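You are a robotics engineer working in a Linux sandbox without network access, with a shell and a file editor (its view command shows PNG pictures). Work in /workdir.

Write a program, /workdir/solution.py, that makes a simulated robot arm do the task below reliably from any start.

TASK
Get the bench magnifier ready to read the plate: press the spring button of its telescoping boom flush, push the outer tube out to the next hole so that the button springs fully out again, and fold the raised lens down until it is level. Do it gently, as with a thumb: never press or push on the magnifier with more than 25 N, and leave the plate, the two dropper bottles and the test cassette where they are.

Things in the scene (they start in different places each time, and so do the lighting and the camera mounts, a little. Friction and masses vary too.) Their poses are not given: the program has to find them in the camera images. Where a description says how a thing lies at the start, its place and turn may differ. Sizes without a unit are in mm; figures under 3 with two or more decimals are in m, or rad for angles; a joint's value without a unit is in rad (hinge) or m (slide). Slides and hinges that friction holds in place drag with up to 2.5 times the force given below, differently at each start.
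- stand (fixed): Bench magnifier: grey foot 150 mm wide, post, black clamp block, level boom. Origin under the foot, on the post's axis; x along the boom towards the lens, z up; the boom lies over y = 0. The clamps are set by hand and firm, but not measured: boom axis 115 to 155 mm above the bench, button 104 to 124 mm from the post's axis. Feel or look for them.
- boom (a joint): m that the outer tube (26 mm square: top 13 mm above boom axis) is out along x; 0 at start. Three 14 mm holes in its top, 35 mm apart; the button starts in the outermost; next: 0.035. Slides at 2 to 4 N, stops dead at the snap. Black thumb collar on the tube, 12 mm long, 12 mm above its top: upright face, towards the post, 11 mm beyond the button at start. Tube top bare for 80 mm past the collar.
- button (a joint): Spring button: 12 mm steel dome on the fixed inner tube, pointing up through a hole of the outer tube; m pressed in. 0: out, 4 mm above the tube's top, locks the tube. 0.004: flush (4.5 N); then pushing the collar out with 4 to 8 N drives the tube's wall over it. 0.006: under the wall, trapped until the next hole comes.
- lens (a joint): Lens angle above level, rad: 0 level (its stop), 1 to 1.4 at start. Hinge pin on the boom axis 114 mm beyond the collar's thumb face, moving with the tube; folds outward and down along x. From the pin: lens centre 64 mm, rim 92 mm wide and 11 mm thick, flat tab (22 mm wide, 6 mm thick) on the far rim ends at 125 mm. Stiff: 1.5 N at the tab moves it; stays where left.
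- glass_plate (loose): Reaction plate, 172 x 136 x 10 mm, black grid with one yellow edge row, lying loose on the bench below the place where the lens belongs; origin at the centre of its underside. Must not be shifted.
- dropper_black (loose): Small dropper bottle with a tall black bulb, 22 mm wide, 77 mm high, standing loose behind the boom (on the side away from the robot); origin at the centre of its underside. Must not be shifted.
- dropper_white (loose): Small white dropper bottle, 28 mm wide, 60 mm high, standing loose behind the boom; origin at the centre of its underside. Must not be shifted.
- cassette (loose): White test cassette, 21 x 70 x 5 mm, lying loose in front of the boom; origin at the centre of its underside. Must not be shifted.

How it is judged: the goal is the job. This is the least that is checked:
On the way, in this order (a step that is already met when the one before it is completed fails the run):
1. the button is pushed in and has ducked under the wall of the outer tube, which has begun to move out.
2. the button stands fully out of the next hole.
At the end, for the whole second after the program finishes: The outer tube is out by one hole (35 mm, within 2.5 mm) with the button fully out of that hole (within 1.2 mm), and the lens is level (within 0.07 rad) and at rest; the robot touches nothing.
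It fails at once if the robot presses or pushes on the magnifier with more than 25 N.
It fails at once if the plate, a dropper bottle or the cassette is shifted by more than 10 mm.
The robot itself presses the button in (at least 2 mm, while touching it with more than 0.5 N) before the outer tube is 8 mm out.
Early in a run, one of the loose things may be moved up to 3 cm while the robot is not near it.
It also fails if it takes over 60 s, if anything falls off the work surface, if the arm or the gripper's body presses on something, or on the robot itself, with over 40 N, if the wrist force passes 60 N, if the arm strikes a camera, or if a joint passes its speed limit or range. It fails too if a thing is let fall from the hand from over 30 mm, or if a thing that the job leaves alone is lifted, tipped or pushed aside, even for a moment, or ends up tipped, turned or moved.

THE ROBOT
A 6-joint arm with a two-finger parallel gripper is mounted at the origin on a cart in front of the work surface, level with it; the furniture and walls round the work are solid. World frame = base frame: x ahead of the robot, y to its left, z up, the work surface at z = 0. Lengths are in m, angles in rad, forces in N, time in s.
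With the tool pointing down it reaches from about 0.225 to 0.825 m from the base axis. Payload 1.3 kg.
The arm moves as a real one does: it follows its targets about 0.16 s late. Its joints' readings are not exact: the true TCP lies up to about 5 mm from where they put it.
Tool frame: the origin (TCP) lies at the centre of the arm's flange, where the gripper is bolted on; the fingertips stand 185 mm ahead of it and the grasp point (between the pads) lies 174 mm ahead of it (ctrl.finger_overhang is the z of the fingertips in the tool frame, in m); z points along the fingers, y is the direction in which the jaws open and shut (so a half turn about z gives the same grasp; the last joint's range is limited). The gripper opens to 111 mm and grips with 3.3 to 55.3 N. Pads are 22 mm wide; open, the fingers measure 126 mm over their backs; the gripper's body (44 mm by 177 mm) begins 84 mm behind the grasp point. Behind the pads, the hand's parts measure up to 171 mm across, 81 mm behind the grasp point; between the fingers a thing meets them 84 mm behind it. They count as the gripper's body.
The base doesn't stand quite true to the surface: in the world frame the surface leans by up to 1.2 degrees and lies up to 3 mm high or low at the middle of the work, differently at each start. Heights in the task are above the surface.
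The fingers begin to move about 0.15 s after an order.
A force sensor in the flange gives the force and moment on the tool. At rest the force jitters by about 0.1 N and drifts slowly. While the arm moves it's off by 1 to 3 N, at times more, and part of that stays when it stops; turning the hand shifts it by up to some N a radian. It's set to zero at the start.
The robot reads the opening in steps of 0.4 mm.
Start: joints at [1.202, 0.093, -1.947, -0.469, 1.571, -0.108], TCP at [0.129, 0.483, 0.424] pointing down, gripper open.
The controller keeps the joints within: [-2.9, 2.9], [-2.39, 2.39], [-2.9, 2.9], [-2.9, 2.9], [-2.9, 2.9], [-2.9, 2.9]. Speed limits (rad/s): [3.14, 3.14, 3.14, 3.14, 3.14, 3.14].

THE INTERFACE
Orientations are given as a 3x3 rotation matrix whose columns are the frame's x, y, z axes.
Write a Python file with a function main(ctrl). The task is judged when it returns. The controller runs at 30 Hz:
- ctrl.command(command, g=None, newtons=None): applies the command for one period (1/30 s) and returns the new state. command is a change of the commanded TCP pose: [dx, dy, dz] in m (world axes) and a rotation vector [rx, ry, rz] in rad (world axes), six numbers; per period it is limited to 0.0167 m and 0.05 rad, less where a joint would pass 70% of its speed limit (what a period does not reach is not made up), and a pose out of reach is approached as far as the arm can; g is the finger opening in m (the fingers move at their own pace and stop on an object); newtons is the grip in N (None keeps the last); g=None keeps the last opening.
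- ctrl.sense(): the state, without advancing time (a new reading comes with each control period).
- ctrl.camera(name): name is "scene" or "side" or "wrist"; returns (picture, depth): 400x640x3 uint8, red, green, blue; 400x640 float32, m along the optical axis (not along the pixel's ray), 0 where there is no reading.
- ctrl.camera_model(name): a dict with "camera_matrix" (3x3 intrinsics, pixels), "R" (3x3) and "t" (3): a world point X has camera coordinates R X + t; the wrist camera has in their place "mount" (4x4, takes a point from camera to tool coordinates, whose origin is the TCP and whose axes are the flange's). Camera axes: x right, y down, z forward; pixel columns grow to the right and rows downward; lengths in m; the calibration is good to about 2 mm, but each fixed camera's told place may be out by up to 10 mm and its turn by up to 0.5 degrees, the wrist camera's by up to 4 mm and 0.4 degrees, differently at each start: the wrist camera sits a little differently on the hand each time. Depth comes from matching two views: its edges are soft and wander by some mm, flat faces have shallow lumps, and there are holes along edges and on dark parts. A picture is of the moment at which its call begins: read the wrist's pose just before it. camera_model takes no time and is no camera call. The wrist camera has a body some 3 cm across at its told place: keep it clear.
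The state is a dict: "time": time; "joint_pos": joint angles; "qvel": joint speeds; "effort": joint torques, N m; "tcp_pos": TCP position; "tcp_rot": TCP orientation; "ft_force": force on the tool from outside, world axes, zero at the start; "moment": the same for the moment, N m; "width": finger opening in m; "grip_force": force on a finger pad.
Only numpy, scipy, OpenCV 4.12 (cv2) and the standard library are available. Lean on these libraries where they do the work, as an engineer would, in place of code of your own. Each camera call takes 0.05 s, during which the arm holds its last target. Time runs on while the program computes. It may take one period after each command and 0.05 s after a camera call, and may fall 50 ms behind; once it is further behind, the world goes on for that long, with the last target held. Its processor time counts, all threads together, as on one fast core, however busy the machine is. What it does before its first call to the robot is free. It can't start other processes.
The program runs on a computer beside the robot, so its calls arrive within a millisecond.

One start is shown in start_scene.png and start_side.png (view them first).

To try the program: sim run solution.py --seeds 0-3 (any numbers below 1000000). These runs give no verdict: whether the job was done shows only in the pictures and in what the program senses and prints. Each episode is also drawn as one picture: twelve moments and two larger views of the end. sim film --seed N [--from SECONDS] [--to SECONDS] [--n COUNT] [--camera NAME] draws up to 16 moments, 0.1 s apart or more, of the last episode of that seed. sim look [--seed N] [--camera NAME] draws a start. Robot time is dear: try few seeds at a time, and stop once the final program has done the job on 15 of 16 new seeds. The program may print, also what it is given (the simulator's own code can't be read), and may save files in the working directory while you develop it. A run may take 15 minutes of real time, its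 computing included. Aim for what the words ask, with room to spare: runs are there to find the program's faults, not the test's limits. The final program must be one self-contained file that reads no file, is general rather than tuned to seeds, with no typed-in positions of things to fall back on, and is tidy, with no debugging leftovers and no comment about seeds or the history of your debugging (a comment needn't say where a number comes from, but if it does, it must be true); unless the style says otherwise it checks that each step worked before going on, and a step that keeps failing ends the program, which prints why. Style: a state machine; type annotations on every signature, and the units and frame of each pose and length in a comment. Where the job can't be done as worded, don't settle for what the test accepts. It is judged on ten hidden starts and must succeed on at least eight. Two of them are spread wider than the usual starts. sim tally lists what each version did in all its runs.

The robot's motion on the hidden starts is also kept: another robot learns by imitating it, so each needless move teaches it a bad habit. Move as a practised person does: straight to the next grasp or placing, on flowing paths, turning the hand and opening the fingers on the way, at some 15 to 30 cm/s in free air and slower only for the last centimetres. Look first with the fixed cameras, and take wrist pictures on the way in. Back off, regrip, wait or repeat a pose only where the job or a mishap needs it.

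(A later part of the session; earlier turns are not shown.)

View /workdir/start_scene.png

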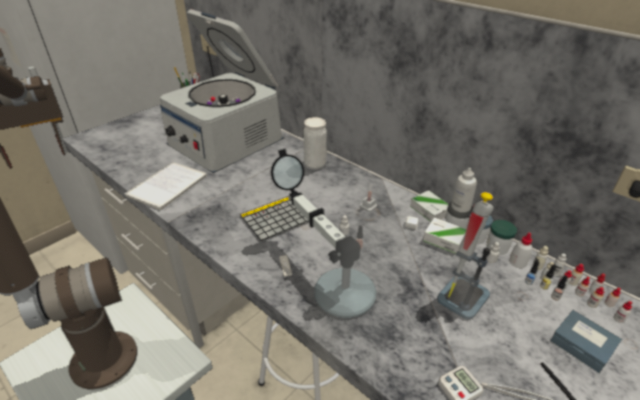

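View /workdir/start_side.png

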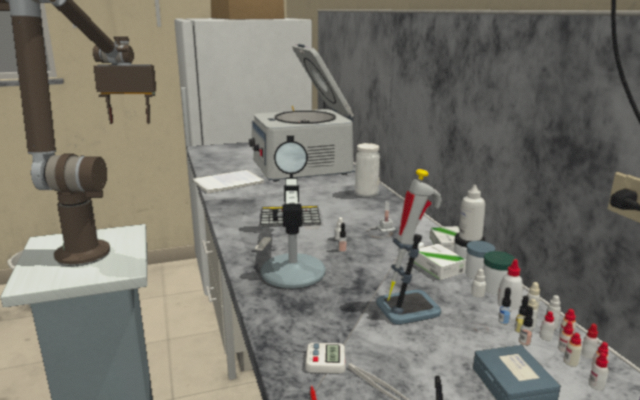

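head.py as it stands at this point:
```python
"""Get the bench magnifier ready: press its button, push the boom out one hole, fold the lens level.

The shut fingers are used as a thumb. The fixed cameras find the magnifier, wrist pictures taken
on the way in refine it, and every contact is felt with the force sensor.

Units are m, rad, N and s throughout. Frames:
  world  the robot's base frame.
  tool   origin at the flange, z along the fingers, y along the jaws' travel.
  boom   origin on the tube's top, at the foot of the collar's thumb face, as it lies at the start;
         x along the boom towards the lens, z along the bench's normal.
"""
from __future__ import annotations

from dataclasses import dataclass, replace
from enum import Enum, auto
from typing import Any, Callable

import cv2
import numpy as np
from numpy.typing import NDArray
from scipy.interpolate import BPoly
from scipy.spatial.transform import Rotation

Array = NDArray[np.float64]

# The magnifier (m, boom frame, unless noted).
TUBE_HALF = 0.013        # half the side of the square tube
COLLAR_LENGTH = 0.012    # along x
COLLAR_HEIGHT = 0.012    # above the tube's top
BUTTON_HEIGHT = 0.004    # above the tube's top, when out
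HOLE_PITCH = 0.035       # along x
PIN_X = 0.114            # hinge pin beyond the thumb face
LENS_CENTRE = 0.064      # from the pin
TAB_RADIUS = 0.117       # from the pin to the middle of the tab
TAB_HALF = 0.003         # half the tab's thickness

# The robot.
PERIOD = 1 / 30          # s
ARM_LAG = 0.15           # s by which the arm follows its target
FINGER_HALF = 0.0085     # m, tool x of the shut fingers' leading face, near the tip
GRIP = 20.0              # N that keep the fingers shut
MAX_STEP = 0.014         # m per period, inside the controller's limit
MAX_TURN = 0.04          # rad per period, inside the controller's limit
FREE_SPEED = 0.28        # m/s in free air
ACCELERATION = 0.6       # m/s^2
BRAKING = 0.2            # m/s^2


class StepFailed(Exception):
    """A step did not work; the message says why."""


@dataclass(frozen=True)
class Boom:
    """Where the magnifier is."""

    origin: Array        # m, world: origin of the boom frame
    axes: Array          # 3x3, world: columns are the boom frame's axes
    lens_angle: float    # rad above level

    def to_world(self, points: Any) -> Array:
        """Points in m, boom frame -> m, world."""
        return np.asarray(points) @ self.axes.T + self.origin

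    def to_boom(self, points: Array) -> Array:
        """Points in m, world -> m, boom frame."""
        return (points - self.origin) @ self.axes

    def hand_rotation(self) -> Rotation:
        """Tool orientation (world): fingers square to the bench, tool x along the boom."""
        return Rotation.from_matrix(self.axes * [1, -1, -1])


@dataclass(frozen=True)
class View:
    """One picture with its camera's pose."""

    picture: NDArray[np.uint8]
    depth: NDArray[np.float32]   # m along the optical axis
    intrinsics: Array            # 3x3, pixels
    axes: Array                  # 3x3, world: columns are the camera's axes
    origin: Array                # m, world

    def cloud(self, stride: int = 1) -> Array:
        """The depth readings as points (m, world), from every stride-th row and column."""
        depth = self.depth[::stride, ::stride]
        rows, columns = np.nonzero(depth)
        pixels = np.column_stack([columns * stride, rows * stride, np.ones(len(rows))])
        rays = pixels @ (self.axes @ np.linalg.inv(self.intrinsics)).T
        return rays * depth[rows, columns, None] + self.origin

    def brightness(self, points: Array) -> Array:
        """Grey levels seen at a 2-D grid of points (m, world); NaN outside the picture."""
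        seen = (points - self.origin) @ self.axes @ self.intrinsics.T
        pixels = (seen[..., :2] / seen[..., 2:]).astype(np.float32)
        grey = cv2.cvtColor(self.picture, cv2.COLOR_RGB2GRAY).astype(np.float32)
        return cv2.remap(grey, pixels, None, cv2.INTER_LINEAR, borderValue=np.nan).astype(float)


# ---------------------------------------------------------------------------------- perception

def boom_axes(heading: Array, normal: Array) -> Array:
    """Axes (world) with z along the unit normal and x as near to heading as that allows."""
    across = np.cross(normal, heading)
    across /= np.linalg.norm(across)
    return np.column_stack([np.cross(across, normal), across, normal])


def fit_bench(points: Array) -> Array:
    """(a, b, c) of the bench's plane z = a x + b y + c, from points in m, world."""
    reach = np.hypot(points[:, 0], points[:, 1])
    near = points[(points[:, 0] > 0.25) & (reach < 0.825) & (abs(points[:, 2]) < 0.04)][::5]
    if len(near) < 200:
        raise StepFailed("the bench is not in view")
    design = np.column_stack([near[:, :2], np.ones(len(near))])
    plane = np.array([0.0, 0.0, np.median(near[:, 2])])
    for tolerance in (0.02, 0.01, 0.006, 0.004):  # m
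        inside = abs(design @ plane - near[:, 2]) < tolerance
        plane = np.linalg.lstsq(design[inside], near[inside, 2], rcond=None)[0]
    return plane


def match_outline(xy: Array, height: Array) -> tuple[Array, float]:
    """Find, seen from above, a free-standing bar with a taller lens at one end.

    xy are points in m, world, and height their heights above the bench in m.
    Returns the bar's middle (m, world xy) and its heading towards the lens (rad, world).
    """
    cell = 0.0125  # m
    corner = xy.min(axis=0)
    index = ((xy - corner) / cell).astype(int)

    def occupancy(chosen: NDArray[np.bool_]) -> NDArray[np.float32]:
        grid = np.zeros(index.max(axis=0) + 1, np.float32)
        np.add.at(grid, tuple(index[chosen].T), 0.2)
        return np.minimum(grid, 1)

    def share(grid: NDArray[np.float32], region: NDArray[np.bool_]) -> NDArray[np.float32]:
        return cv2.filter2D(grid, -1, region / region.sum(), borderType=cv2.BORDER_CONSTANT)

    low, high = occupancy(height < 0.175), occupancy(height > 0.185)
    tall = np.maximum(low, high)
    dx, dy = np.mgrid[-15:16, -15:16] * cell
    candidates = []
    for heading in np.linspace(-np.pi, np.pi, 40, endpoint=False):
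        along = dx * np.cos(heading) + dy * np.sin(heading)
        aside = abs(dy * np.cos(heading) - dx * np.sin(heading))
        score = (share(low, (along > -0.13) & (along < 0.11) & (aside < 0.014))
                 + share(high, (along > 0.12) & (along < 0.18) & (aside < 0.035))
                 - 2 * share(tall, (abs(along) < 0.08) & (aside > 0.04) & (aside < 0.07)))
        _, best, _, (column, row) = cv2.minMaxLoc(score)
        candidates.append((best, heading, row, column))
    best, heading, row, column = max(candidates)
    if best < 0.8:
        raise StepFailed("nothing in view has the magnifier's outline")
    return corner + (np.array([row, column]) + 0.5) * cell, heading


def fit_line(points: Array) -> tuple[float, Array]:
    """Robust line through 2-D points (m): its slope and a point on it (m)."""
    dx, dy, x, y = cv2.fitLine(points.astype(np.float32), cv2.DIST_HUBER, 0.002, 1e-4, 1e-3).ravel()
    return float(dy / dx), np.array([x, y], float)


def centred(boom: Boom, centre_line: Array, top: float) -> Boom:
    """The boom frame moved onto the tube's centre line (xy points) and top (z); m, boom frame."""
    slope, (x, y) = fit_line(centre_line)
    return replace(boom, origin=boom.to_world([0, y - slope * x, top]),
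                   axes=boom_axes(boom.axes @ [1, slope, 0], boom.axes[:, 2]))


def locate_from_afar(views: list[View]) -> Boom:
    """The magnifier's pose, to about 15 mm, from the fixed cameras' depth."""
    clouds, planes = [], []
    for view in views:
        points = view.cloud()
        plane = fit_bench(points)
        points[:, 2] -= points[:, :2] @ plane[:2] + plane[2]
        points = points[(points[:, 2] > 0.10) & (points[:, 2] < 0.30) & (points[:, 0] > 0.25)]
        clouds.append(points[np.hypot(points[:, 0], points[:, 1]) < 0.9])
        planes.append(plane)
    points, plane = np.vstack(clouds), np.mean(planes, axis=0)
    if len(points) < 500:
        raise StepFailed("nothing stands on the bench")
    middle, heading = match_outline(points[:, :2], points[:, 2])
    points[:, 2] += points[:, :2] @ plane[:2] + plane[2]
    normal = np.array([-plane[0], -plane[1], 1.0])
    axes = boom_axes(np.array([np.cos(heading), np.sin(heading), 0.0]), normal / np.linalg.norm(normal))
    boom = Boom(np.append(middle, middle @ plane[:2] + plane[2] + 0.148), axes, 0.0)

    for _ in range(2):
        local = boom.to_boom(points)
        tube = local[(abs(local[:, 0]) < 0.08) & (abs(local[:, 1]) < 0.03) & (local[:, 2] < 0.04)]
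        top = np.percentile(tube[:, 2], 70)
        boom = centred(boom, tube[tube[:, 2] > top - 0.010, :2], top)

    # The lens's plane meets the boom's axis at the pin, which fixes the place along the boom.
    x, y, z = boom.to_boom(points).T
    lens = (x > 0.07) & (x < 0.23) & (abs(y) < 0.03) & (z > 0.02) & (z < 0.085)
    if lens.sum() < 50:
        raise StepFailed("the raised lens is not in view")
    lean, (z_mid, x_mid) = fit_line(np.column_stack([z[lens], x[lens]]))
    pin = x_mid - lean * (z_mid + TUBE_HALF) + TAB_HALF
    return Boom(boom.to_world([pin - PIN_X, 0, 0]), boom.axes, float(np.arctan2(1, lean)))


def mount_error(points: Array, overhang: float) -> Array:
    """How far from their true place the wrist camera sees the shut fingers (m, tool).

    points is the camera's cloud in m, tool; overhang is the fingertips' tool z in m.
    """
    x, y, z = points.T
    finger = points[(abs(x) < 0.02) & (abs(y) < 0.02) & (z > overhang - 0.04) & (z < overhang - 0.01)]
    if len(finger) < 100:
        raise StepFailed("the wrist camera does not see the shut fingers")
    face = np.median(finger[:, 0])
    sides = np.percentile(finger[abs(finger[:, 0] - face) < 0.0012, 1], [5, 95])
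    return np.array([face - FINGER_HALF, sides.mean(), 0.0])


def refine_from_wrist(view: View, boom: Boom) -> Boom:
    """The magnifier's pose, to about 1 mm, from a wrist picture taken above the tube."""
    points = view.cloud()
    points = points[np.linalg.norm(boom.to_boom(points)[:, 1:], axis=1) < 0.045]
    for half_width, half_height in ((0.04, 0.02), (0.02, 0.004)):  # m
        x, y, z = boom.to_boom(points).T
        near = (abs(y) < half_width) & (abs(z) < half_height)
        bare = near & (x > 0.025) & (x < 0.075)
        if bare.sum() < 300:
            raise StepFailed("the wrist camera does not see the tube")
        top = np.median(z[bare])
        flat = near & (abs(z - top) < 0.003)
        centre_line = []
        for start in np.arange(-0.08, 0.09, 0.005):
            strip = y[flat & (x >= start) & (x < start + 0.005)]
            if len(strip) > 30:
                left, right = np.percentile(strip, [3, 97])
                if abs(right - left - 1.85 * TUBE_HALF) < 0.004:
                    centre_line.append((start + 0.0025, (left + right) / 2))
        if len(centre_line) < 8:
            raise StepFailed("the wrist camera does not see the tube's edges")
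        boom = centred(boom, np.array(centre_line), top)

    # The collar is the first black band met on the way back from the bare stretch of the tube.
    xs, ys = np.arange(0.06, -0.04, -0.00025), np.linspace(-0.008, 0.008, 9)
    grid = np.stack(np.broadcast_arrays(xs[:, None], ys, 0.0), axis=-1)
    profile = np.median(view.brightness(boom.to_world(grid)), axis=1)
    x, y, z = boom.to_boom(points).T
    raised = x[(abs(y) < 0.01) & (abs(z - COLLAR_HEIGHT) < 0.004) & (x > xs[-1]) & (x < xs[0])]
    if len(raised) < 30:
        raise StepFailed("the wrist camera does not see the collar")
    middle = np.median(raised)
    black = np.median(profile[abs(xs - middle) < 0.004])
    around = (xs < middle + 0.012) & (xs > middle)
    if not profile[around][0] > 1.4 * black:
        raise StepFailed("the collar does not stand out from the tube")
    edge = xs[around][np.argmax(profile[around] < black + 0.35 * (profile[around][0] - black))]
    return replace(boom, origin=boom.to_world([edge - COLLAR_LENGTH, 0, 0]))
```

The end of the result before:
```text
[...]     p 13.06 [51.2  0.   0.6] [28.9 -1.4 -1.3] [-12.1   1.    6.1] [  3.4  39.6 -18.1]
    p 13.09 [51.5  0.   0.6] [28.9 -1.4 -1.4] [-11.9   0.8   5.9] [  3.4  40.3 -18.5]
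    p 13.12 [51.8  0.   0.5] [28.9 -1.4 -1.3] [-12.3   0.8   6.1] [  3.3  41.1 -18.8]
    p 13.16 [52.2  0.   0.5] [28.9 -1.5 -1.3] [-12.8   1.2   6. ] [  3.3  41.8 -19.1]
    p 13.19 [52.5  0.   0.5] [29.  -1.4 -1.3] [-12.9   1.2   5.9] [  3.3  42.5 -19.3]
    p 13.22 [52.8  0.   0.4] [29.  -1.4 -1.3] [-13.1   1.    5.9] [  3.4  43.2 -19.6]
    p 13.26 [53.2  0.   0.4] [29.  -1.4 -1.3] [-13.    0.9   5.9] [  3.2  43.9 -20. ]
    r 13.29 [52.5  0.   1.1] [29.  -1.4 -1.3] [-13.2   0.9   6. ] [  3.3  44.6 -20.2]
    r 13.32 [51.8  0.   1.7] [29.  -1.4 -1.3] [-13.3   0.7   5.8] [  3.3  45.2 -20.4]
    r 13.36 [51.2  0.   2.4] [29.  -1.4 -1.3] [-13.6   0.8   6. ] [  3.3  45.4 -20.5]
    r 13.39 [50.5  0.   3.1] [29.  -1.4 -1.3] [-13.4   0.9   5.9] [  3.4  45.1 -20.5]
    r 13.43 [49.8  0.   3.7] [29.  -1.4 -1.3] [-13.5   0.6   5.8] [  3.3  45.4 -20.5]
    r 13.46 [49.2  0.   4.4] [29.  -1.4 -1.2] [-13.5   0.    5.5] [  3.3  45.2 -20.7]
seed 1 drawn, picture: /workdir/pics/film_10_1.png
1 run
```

```bash
cd /workdir; cat > task.py <<'E'


# ------------------------------------------------------------------------------------ the job

class State(Enum):
    LOCATE = auto()
    APPROACH = auto()
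    PRESS = auto()
    PUSH = auto()
    REACH_TAB = auto()
    FOLD = auto()
    WITHDRAW = auto()
    DONE = auto()


class Job:
    def __init__(self, ctrl: Any) -> None:
        self.thumb = Thumb(ctrl)

    def tip(self): return self.boom.to_boom(self.thumb.tip())
    def force(self): return self.thumb.force() @ self.boom.axes
    def creep(self, velocity, trim=0.0):
        self.thumb.step(self.thumb.target + self.boom.axes @ velocity * PERIOD, self.thumb.turn, trim)

    def locate(self):
        self.boom = locate_from_afar([self.thumb.look("scene"), self.thumb.look("side")])

    def approach(self):
        thumb, planned = self.thumb, self.boom
        end = np.array([PRESS_X, PRESS_Y, 0.014])
        start = planned.to_boom(thumb.target)
        path = glide(bezier([start, np.array([0.0, np.sign(start[1]) * 0.12, 0.17]), end + [0, 0, 0.19], end]), 0.0, PRESS_SPEED)
        first_turn, last_turn = thumb.turn, planned.hand_rotation(PITCH)
        heights, shift = [0.135, 0.10, 0.06], np.zeros(3)
        for count, place in enumerate(path):
            shift += 0.25 * (self.boom.to_world(end) - planned.to_world(end) - shift)
            last_turn = blend(last_turn, self.boom.hand_rotation(PITCH), 0.2)
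            thumb.step(planned.to_world(place) + shift, blend(first_turn, last_turn, smooth(count / len(path) / 0.62)), TRIM)
            if heights and np.linalg.norm((place - end)[:2]) < 0.08 and place[2] < heights[0]:
                heights.pop(0)
                self.boom = refine_from_wrist(thumb.look("wrist"), self.boom)

    def press(self):
        thumb = self.thumb
        while self.tip()[2] > 0.009:
            self.creep(np.array([0, 0, -PRESS_SPEED]), TRIM)
        thumb.tare()
        for i in range(100):
            f = self.force()
            if f[2] > PRESS_FORCE - 0.5: break
            self.creep(np.array([0, 0, -np.clip((PRESS_FORCE - f[2]) * 0.003, 0.004, PRESS_SPEED)]))

    def push(self):
        peak = 0
        for i in range(200):
            f, tip = self.force(), self.tip()
            out = tip[0] + 0.007
            want = PRESS_FORCE if out < 0.009 else 1.0
            if out < 0.009: peak = max(peak, -f[0])
            if out > 0.031 and -f[0] > np.clip(peak, 7, 11): break
            if -f[0] > 16: break
            self.creep(np.array([PUSH_SPEED, np.clip(f[1] * 0.001, -.005, .005), np.clip((f[2] - want) * 0.0012, -0.01, 0.01)]))
        for i in range(12): self.creep(np.array([-.06, 0, 0.01]))
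        for i in range(6): self.creep(np.array([0, 0, 0.0]))

def blend(a, b, share):
    return Rotation.from_rotvec(share * (b * a.inv()).as_rotvec()) * a

PRESS_X, PRESS_Y, PITCH, TRIM, PRESS_SPEED, PRESS_FORCE, PUSH_SPEED = -0.013, 0.005, 0.03, 2.5, 0.02, 6.5, 0.025
import pickle, time
class Spy:
    def __init__(s, c): s.c=c; s.log=[]; s.finger_overhang=c.finger_overhang; s.job=None; s.tag=''
    def __getattr__(s, n): return getattr(s.c, n)
    def command(s, c, **k):
        st=s.c.command(c, **k); s.log.append((s.tag, np.array(c), st, s.job.thumb.target, s.job.thumb.force_zero)); return st
def main(ctrl):
    sp=Spy(ctrl); j=sp.job=Job(sp)
    for n in ('locate','approach','press','push'):
        sp.tag=n; getattr(j,n)()
    pickle.dump((sp.log,j.boom.origin,j.boom.axes),open('/workdir/d/l_%d.pkl'%int(time.time()*1000),'wb'))
E
python3 - <<'E'
s=open('head.py').read()
s=s.replace('''    def hand_rotation(self) -> Rotation:
        """Tool orientation (world): fingers square to the bench, tool x along the boom."""
        return Rotation.from_matrix(self.axes * [1, -1, -1])''','''    def hand_rotation(self, lean: float) -> Rotation:
        """Tool orientation (world): x along the boom, fingers down and lean rad towards the lens."""
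        return Rotation.from_matrix(self.axes * [1, -1, -1]) * Rotation.from_rotvec([0, lean, 0])''')
open('head.py','w').write(s)
E
cat > show.py <<'E'
import pickle,glob,sys,numpy as np
np.set_printoptions(precision=1,suppress=True,linewidth=200)
f=sorted(glob.glob('d/l_*'))[int(sys.argv[1])];log,o,A=pickle.load(open(f,'rb'))[:3];k=int(sys.argv[2])
for i,(tag,c,s,tg,fz) in enumerate(log):
    if tag in sys.argv[3:] and i%k==0:
        print(tag[:5],'%.2f'%s['time'],(tg-o)@A*1e3,(s['tcp_pos']+.1851*s['tcp_rot'][:,2]-o)@A*1e3,(s['ft_force']-fz)@A,(s['tcp_rot'][:,2]@A)[:2]*1e3,'%.2f'%abs(s['qvel']).max())
E
cat head.py arm.py task.py > x.py; sim run x.py --seeds 1; python3 show.py -1 2 press push;python3 show.py -1 4 approach
```

```text
seed 1: ran (9.03 s, 0.08 s of it while the program computed)
  peaks (forces smoothed over 0.04 s; joint_speed as a share of its limit): {'wrist_N': 12.92, 'joint_speed': 0.31}
seed 1 drawn, picture: /workdir/pics/film_11_1.png
1 run
press 4.03 [-13.   5.  14.] [-12.2   4.   16.4] [ 1.4 -0.7 -1.6] [35.2  0.8] 0.13
press 4.10 [-13.    5.   12.7] [-11.    4.2  13.5] [ 1.2 -1.  -1.7] [35.7  1.4] 0.10
press 4.17 [-13.    5.   11.3] [-10.1   4.1  11.8] [ 1.  -0.9 -0.9] [35.5  1. ] 0.08
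press 4.23 [-13.   5.  10.] [-9.4  4.1 10.4] [ 0.4 -1.3 -1.2] [35.4  0.8] 0.07
press 4.30 [-13.    5.    8.7] [-9.   4.2  9.1] [ 1.1 -1.  -0.8] [35.5  0.7] 0.06
press 4.37 [-13.    5.    7.3] [-9.1  4.3  7.9] [0.1 0.2 0.4] [34.5  0.7] 0.06
press 4.43 [-13.    5.    6.1] [-9.4  4.4  6.8] [-0.3  0.2  0. ] [33.5  0.6] 0.06
press 4.50 [-13.    5.    4.8] [-9.4  4.5  5.6] [-0.  -0.3  0.5] [33.1  0.8] 0.06
press 4.57 [-13.    5.    3.6] [-9.5  4.6  4.3] [ 0.2 -0.4  0. ] [32.8  0.9] 0.06
press 4.63 [-13.    5.    2.3] [-9.5  4.4  3.4] [0.3 0.8 2.2] [32.8  0.1] 0.07
press 4.70 [-13.    5.    1.3] [-9.6  4.1  2.8] [-0.   1.2  2.3] [32.4 -1.4] 0.05
press 4.77 [-13.    5.    0.5] [-9.6  4.   1.8] [0.7 1.2 3.2] [32.3 -1.6] 0.05
press 4.83 [-13.    5.   -0.2] [-9.6  4.   0.9] [0.6 1.3 4.1] [32.2 -1.7] 0.04
press 4.90 [-13.    5.   -0.7] [-9.6  4.   0. ] [0.4 1.6 4.6] [32.2 -1.6] 0.03
press 4.97 [-13.    5.   -1.2] [-9.6  3.9 -0.1] [0.3 3.2 6.6] [31.9 -2.4] 0.02
push 5.03 [-12.2   5.1  -1.3] [-9.5  3.8 -0.3] [0.6 4.  8.3] [31.4 -2.8] 0.08
push 5.10 [-10.5   5.4  -1.2] [-9.5  3.8 -0.3] [0.8 4.  8.1] [30.6 -3.6] 0.02
push 5.17 [-8.8  5.6 -1. ] [-9.5  3.8 -0.3] [0.2 3.8 8.7] [28.7 -3.9] 0.03
push 5.23 [-7.2  5.9 -0.9] [-9.5  3.8 -0.4] [-0.2  3.1  8.8] [25.2 -3.8] 0.05
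push 5.30 [-5.5  6.1 -0.7] [-9.4  3.9 -0.5] [-1.9  2.8  8.8] [21.9 -3.5] 0.05
push 5.37 [-3.8  6.3 -0.5] [-9.4  3.9 -0.5] [-2.8  2.3  9. ] [18.4 -3.4] 0.05
push 5.43 [-2.2  6.5 -0.3] [-9.4  3.9 -0.5] [-4.2  1.7  8.7] [15.  -3.1] 0.05
push 5.50 [-0.5  6.6 -0.1] [-9.2  3.9 -0.5] [-5.3  1.3  8.6] [12.  -2.9] 0.04
push 5.57 [1.2 6.7 0. ] [-8.7  3.9 -0.6] [-5.2  0.4  9. ] [10.3 -2.7] 0.08
push 5.63 [2.8 6.7 0.2] [-7.2  3.8 -0.6] [-5.1  1.3  9.1] [10.5 -2.7] 0.14
push 5.70 [4.5 6.8 0.4] [-6.3  3.9 -0.7] [-6.1  1.3  8.9] [ 8.5 -2.2] 0.04
push 5.77 [6.2 6.9 0.6] [-5.8  3.9 -0.7] [-7.1  0.5  8.2] [ 5.9 -1.8] 0.06
push 5.83 [7.8 7.  0.8] [-4.2  4.  -0.7] [-7.  -0.7  7.1] [ 5.8 -1.7] 0.13
push 5.90 [9.5 6.9 0.9] [-4.1  4.  -0.6] [-8.4 -1.   6.5] [ 3.2 -1.3] 0.02
push 5.97 [11.2  6.9  0.9] [-3.6  4.1 -0.6] [-9.5 -1.1  5.9] [ 0.4 -0.9] 0.06
push 6.03 [12.8  6.8  0.8] [-2.2  4.  -0.6] [-9.5 -1.6  6.8] [ 1.5 -1.1] 0.05
push 6.10 [14.5  6.7  0.8] [ 2.   3.9 -0.8] [-4.8  0.6  7.7] [ 8.6 -1.4] 0.14
push 6.17 [16.2  6.7  1.2] [ 5.9  3.9 -0.8] [-4.5  0.8  7.9] [11.3 -1.4] 0.06
push 6.23 [17.8  6.7  1.7] [ 7.6  3.9 -0.8] [-4.5  0.6  6.9] [ 9.5 -0.9] 0.04
push 6.30 [19.5  6.8  2.2] [ 9.1  4.  -0.7] [-5.2  0.2  5.7] [ 9.2 -0.8] 0.05
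push 6.37 [21.2  6.8  2.6] [11.1  4.  -0.7] [-5.3  0.2  4.8] [ 9.9 -0.7] 0.05
push 6.43 [22.8  6.8  2.9] [12.8  4.1 -0.6] [-4.5 -1.2  4.7] [10.2 -0.2] 0.05
push 6.50 [24.5  6.8  3.3] [14.8  4.1 -0.6] [-5.3 -1.9  3.7] [11.1  0.3] 0.06
push 6.57 [26.2  6.7  3.5] [16.4  4.2 -0.6] [-4.4 -1.8  3.5] [11.2  0.7] 0.05
push 6.63 [27.8  6.6  3.7] [18.4  4.2 -0.6] [-4.8 -2.   3.8] [12.4  1.2] 0.09
push 6.70 [29.5  6.4  3.9] [22.7  4.3 -0.6] [-4.5 -0.3  3.9] [19.3  1.7] 0.11
push 6.77 [31.2  6.4  4.1] [26.4  4.5 -0.4] [-3.6 -2.9  2.1] [24.3  2.1] 0.07
push 6.83 [32.8  6.2  4.2] [28.8  4.9 -0.2] [-3.7 -4.7 -0.9] [23.8  3.1] 0.21
push 6.90 [34.5  5.9  4.1] [28.9  5.1 -0. ] [-6.4 -5.6 -1.8] [20.4  3.8] 0.29
push 6.97 [36.2  5.6  3.9] [29.   5.2 -0. ] [-7.4 -6.  -1.1] [15.8  4.4] 0.04
push 7.03 [37.8  5.3  3.7] [29.   5.2 -0. ] [-8.8 -6.6 -1.6] [12.2  4.9] 0.06
push 7.10 [39.5  4.9  3.5] [29.1  5.2  0.1] [-10.   -6.2  -1.5] [8.5 5.1] 0.05
push 7.17 [41.2  4.6  3.3] [29.1  5.2  0.1] [-10.9  -6.1  -1.8] [4.9 5.5] 0.05
push 7.23 [37.2  4.6  4. ] [29.2  5.3  0. ] [-11.6  -6.3  -1.7] [3.3 5.9] 0.03
push 7.30 [33.2  4.6  4.7] [29.2  5.2  0.1] [-11.6  -6.   -2. ] [3.3 5.7] 0.08
push 7.37 [29.2  4.6  5.3] [29.2  5.3  0.1] [-10.1  -6.3  -0.9] [7.4 5.8] 0.11
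push 7.43 [25.2  4.6  6. ] [29.1  5.4 -0.1] [-7.2 -7.2 -0.9] [13.8  6. ] 0.12
push 7.50 [21.2  4.6  6.7] [29.1  6.  -0.4] [-4.4 -4.6  1.6] [23.4  8. ] 0.11
push 7.57 [17.2  4.6  7.3] [29.   6.  -0.2] [-2.1 -3.7  1.4] [32.4  8.3] 0.20
push 7.63 [17.2  4.6  7.3] [28.7  6.8 -0.3] [-0.3 -2.3  1.6] [40.3 10.5] 0.46
push 7.70 [17.2  4.6  7.3] [28.6  7.2 -0.1] [-0.2 -1.3  0.9] [46.8 11.5] 0.13
appro 0.22 [542.1 445.4  62.1] [541.5 445.6  61.1] [ 0.  -0.1 -1.5] [-27.2   1.5] 0.05
appro 0.35 [536.5 442.   63.1] [541.1 444.5  62.1] [ 0.3  0.3 -1.2] [-25.6   0.4] 0.07
appro 0.48 [521.9 433.1  65.9] [536.4 438.5  68.8] [ 1.7 -0.1 -0.2] [-11.6  -6.2] 0.24
appro 0.62 [498.3 418.6  70.4] [521.1 428.3  74.4] [ 1.1  0.9 -1.2] [-2.6 -9.8] 0.36
appro 0.75 [467.6 399.6  76.3] [496.1 413.4  78.3] [ 1.3 -0.1 -3. ] [-3.  -9.6] 0.54
appro 0.88 [436.4 379.9  82.4] [465.8 395.5  82.1] [ 0.6  0.5 -1. ] [-5.  -7.4] 0.65
appro 1.02 [405.4 360.   88.4] [434.3 376.7  86.3] [-0.3 -0.4 -0.2] [-5.9 -5. ] 0.74
appro 1.15 [374.5 339.9  94.5] [402.7 357.3  91. ] [-0.1  1.  -2.7] [-5.1 -3.3] 0.83
appro 1.28 [343.8 319.5 100.6] [371.4 337.4  96.2] [ 1.3 -0.7 -0.3] [-2.6 -2.3] 0.89
appro 1.42 [313.4 298.8 106.6] [340.4 317.1 101.8] [ 0.9 -1.3 -1.1] [ 0.9 -1.9] 0.94
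appro 1.55 [283.1 277.8 112.6] [309.8 296.4 107.6] [ 1.7 -0.4 -0.7] [ 5.  -1.8] 0.97
appro 1.68 [253.1 256.4 118.5] [278.4 276.9 110.5] [ 1.1 -0.2 -0.9] [5.5 3. ] 0.97
appro 1.82 [223.3 234.5 124.1] [246.8 256.3 114. ] [ 2.  -0.9 -0.3] [2.9 6.1] 0.94
appro 1.95 [193.9 212.2 129.5] [217.1 234.  123.2] [ 2.2 -2.  -1.3] [ 8.  -2.1] 0.88
appro 2.08 [164.8 189.3 134.4] [188.7 211.5 130.1] [ 2.6 -1.8 -1.1] [15.  -2.6] 0.81
appro 2.22 [136.2 165.8 138.7] [160.7 188.2 135.7] [ 1.4 -2.  -1.8] [21. -1.] 0.73
appro 2.35 [108.1 141.4 142. ] [132.8 164.2 139.9] [ 1.8 -1.3 -0.5] [25.5  1. ] 0.63
appro 2.48 [ 80.7 116.1 143.7] [105.2 139.6 142.9] [ 1.5 -1.8 -1.3] [28.4  3. ] 0.53
appro 2.62 [ 54.4  89.7 142.4] [ 78.2 114.8 143.3] [ 1.7 -2.1  0.6] [30.3  7.8] 0.49
appro 2.75 [ 31.1  63.3 135.9] [ 52.4  87.9 141.3] [ 0.8 -1.4  0.6] [31.4  6.8] 0.53
appro 2.93 [ 11.1  40.  123.8] [ 20.8  56.1 130. ] [ 1.2 -0.3 -0.5] [32.9  7.5] 0.34
appro 3.07 [ -4.3  23.4 106.7] [  5.6  37.8 121.4] [ 0.8 -0.3 -0.5] [31.6  1.6] 0.42
appro 3.25 [-10.2  14.   85. ] [-9.5 20.1 99.7] [ 1.4 -1.8 -2.2] [32.2  1.4] 0.39
appro 3.38 [-12.2   9.3  64.5] [-11.6   8.5  87.3] [-0.1 -0.9 -0.4] [ 29.6 -12. ] 0.41
appro 3.57 [-12.8   6.7  46.8] [-13.7   3.6  64.2] [ 0.6 -0.7 -1. ] [ 30.3 -10.5] 0.34
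appro 3.70 [-13.    5.5  32.7] [-13.8   2.9  47.1] [ 0.6 -1.  -2.2] [31.3 -6.2] 0.32
appro 3.83 [-13.    5.1  22.3] [-13.7   3.   32.4] [ 0.9 -0.9 -1.3] [32.2 -3.7] 0.26
appro 3.97 [-13.    5.   15.6] [-12.8   3.7  20.5] [ 0.9 -0.7 -2.3] [34.9 -0.3] 0.19
```

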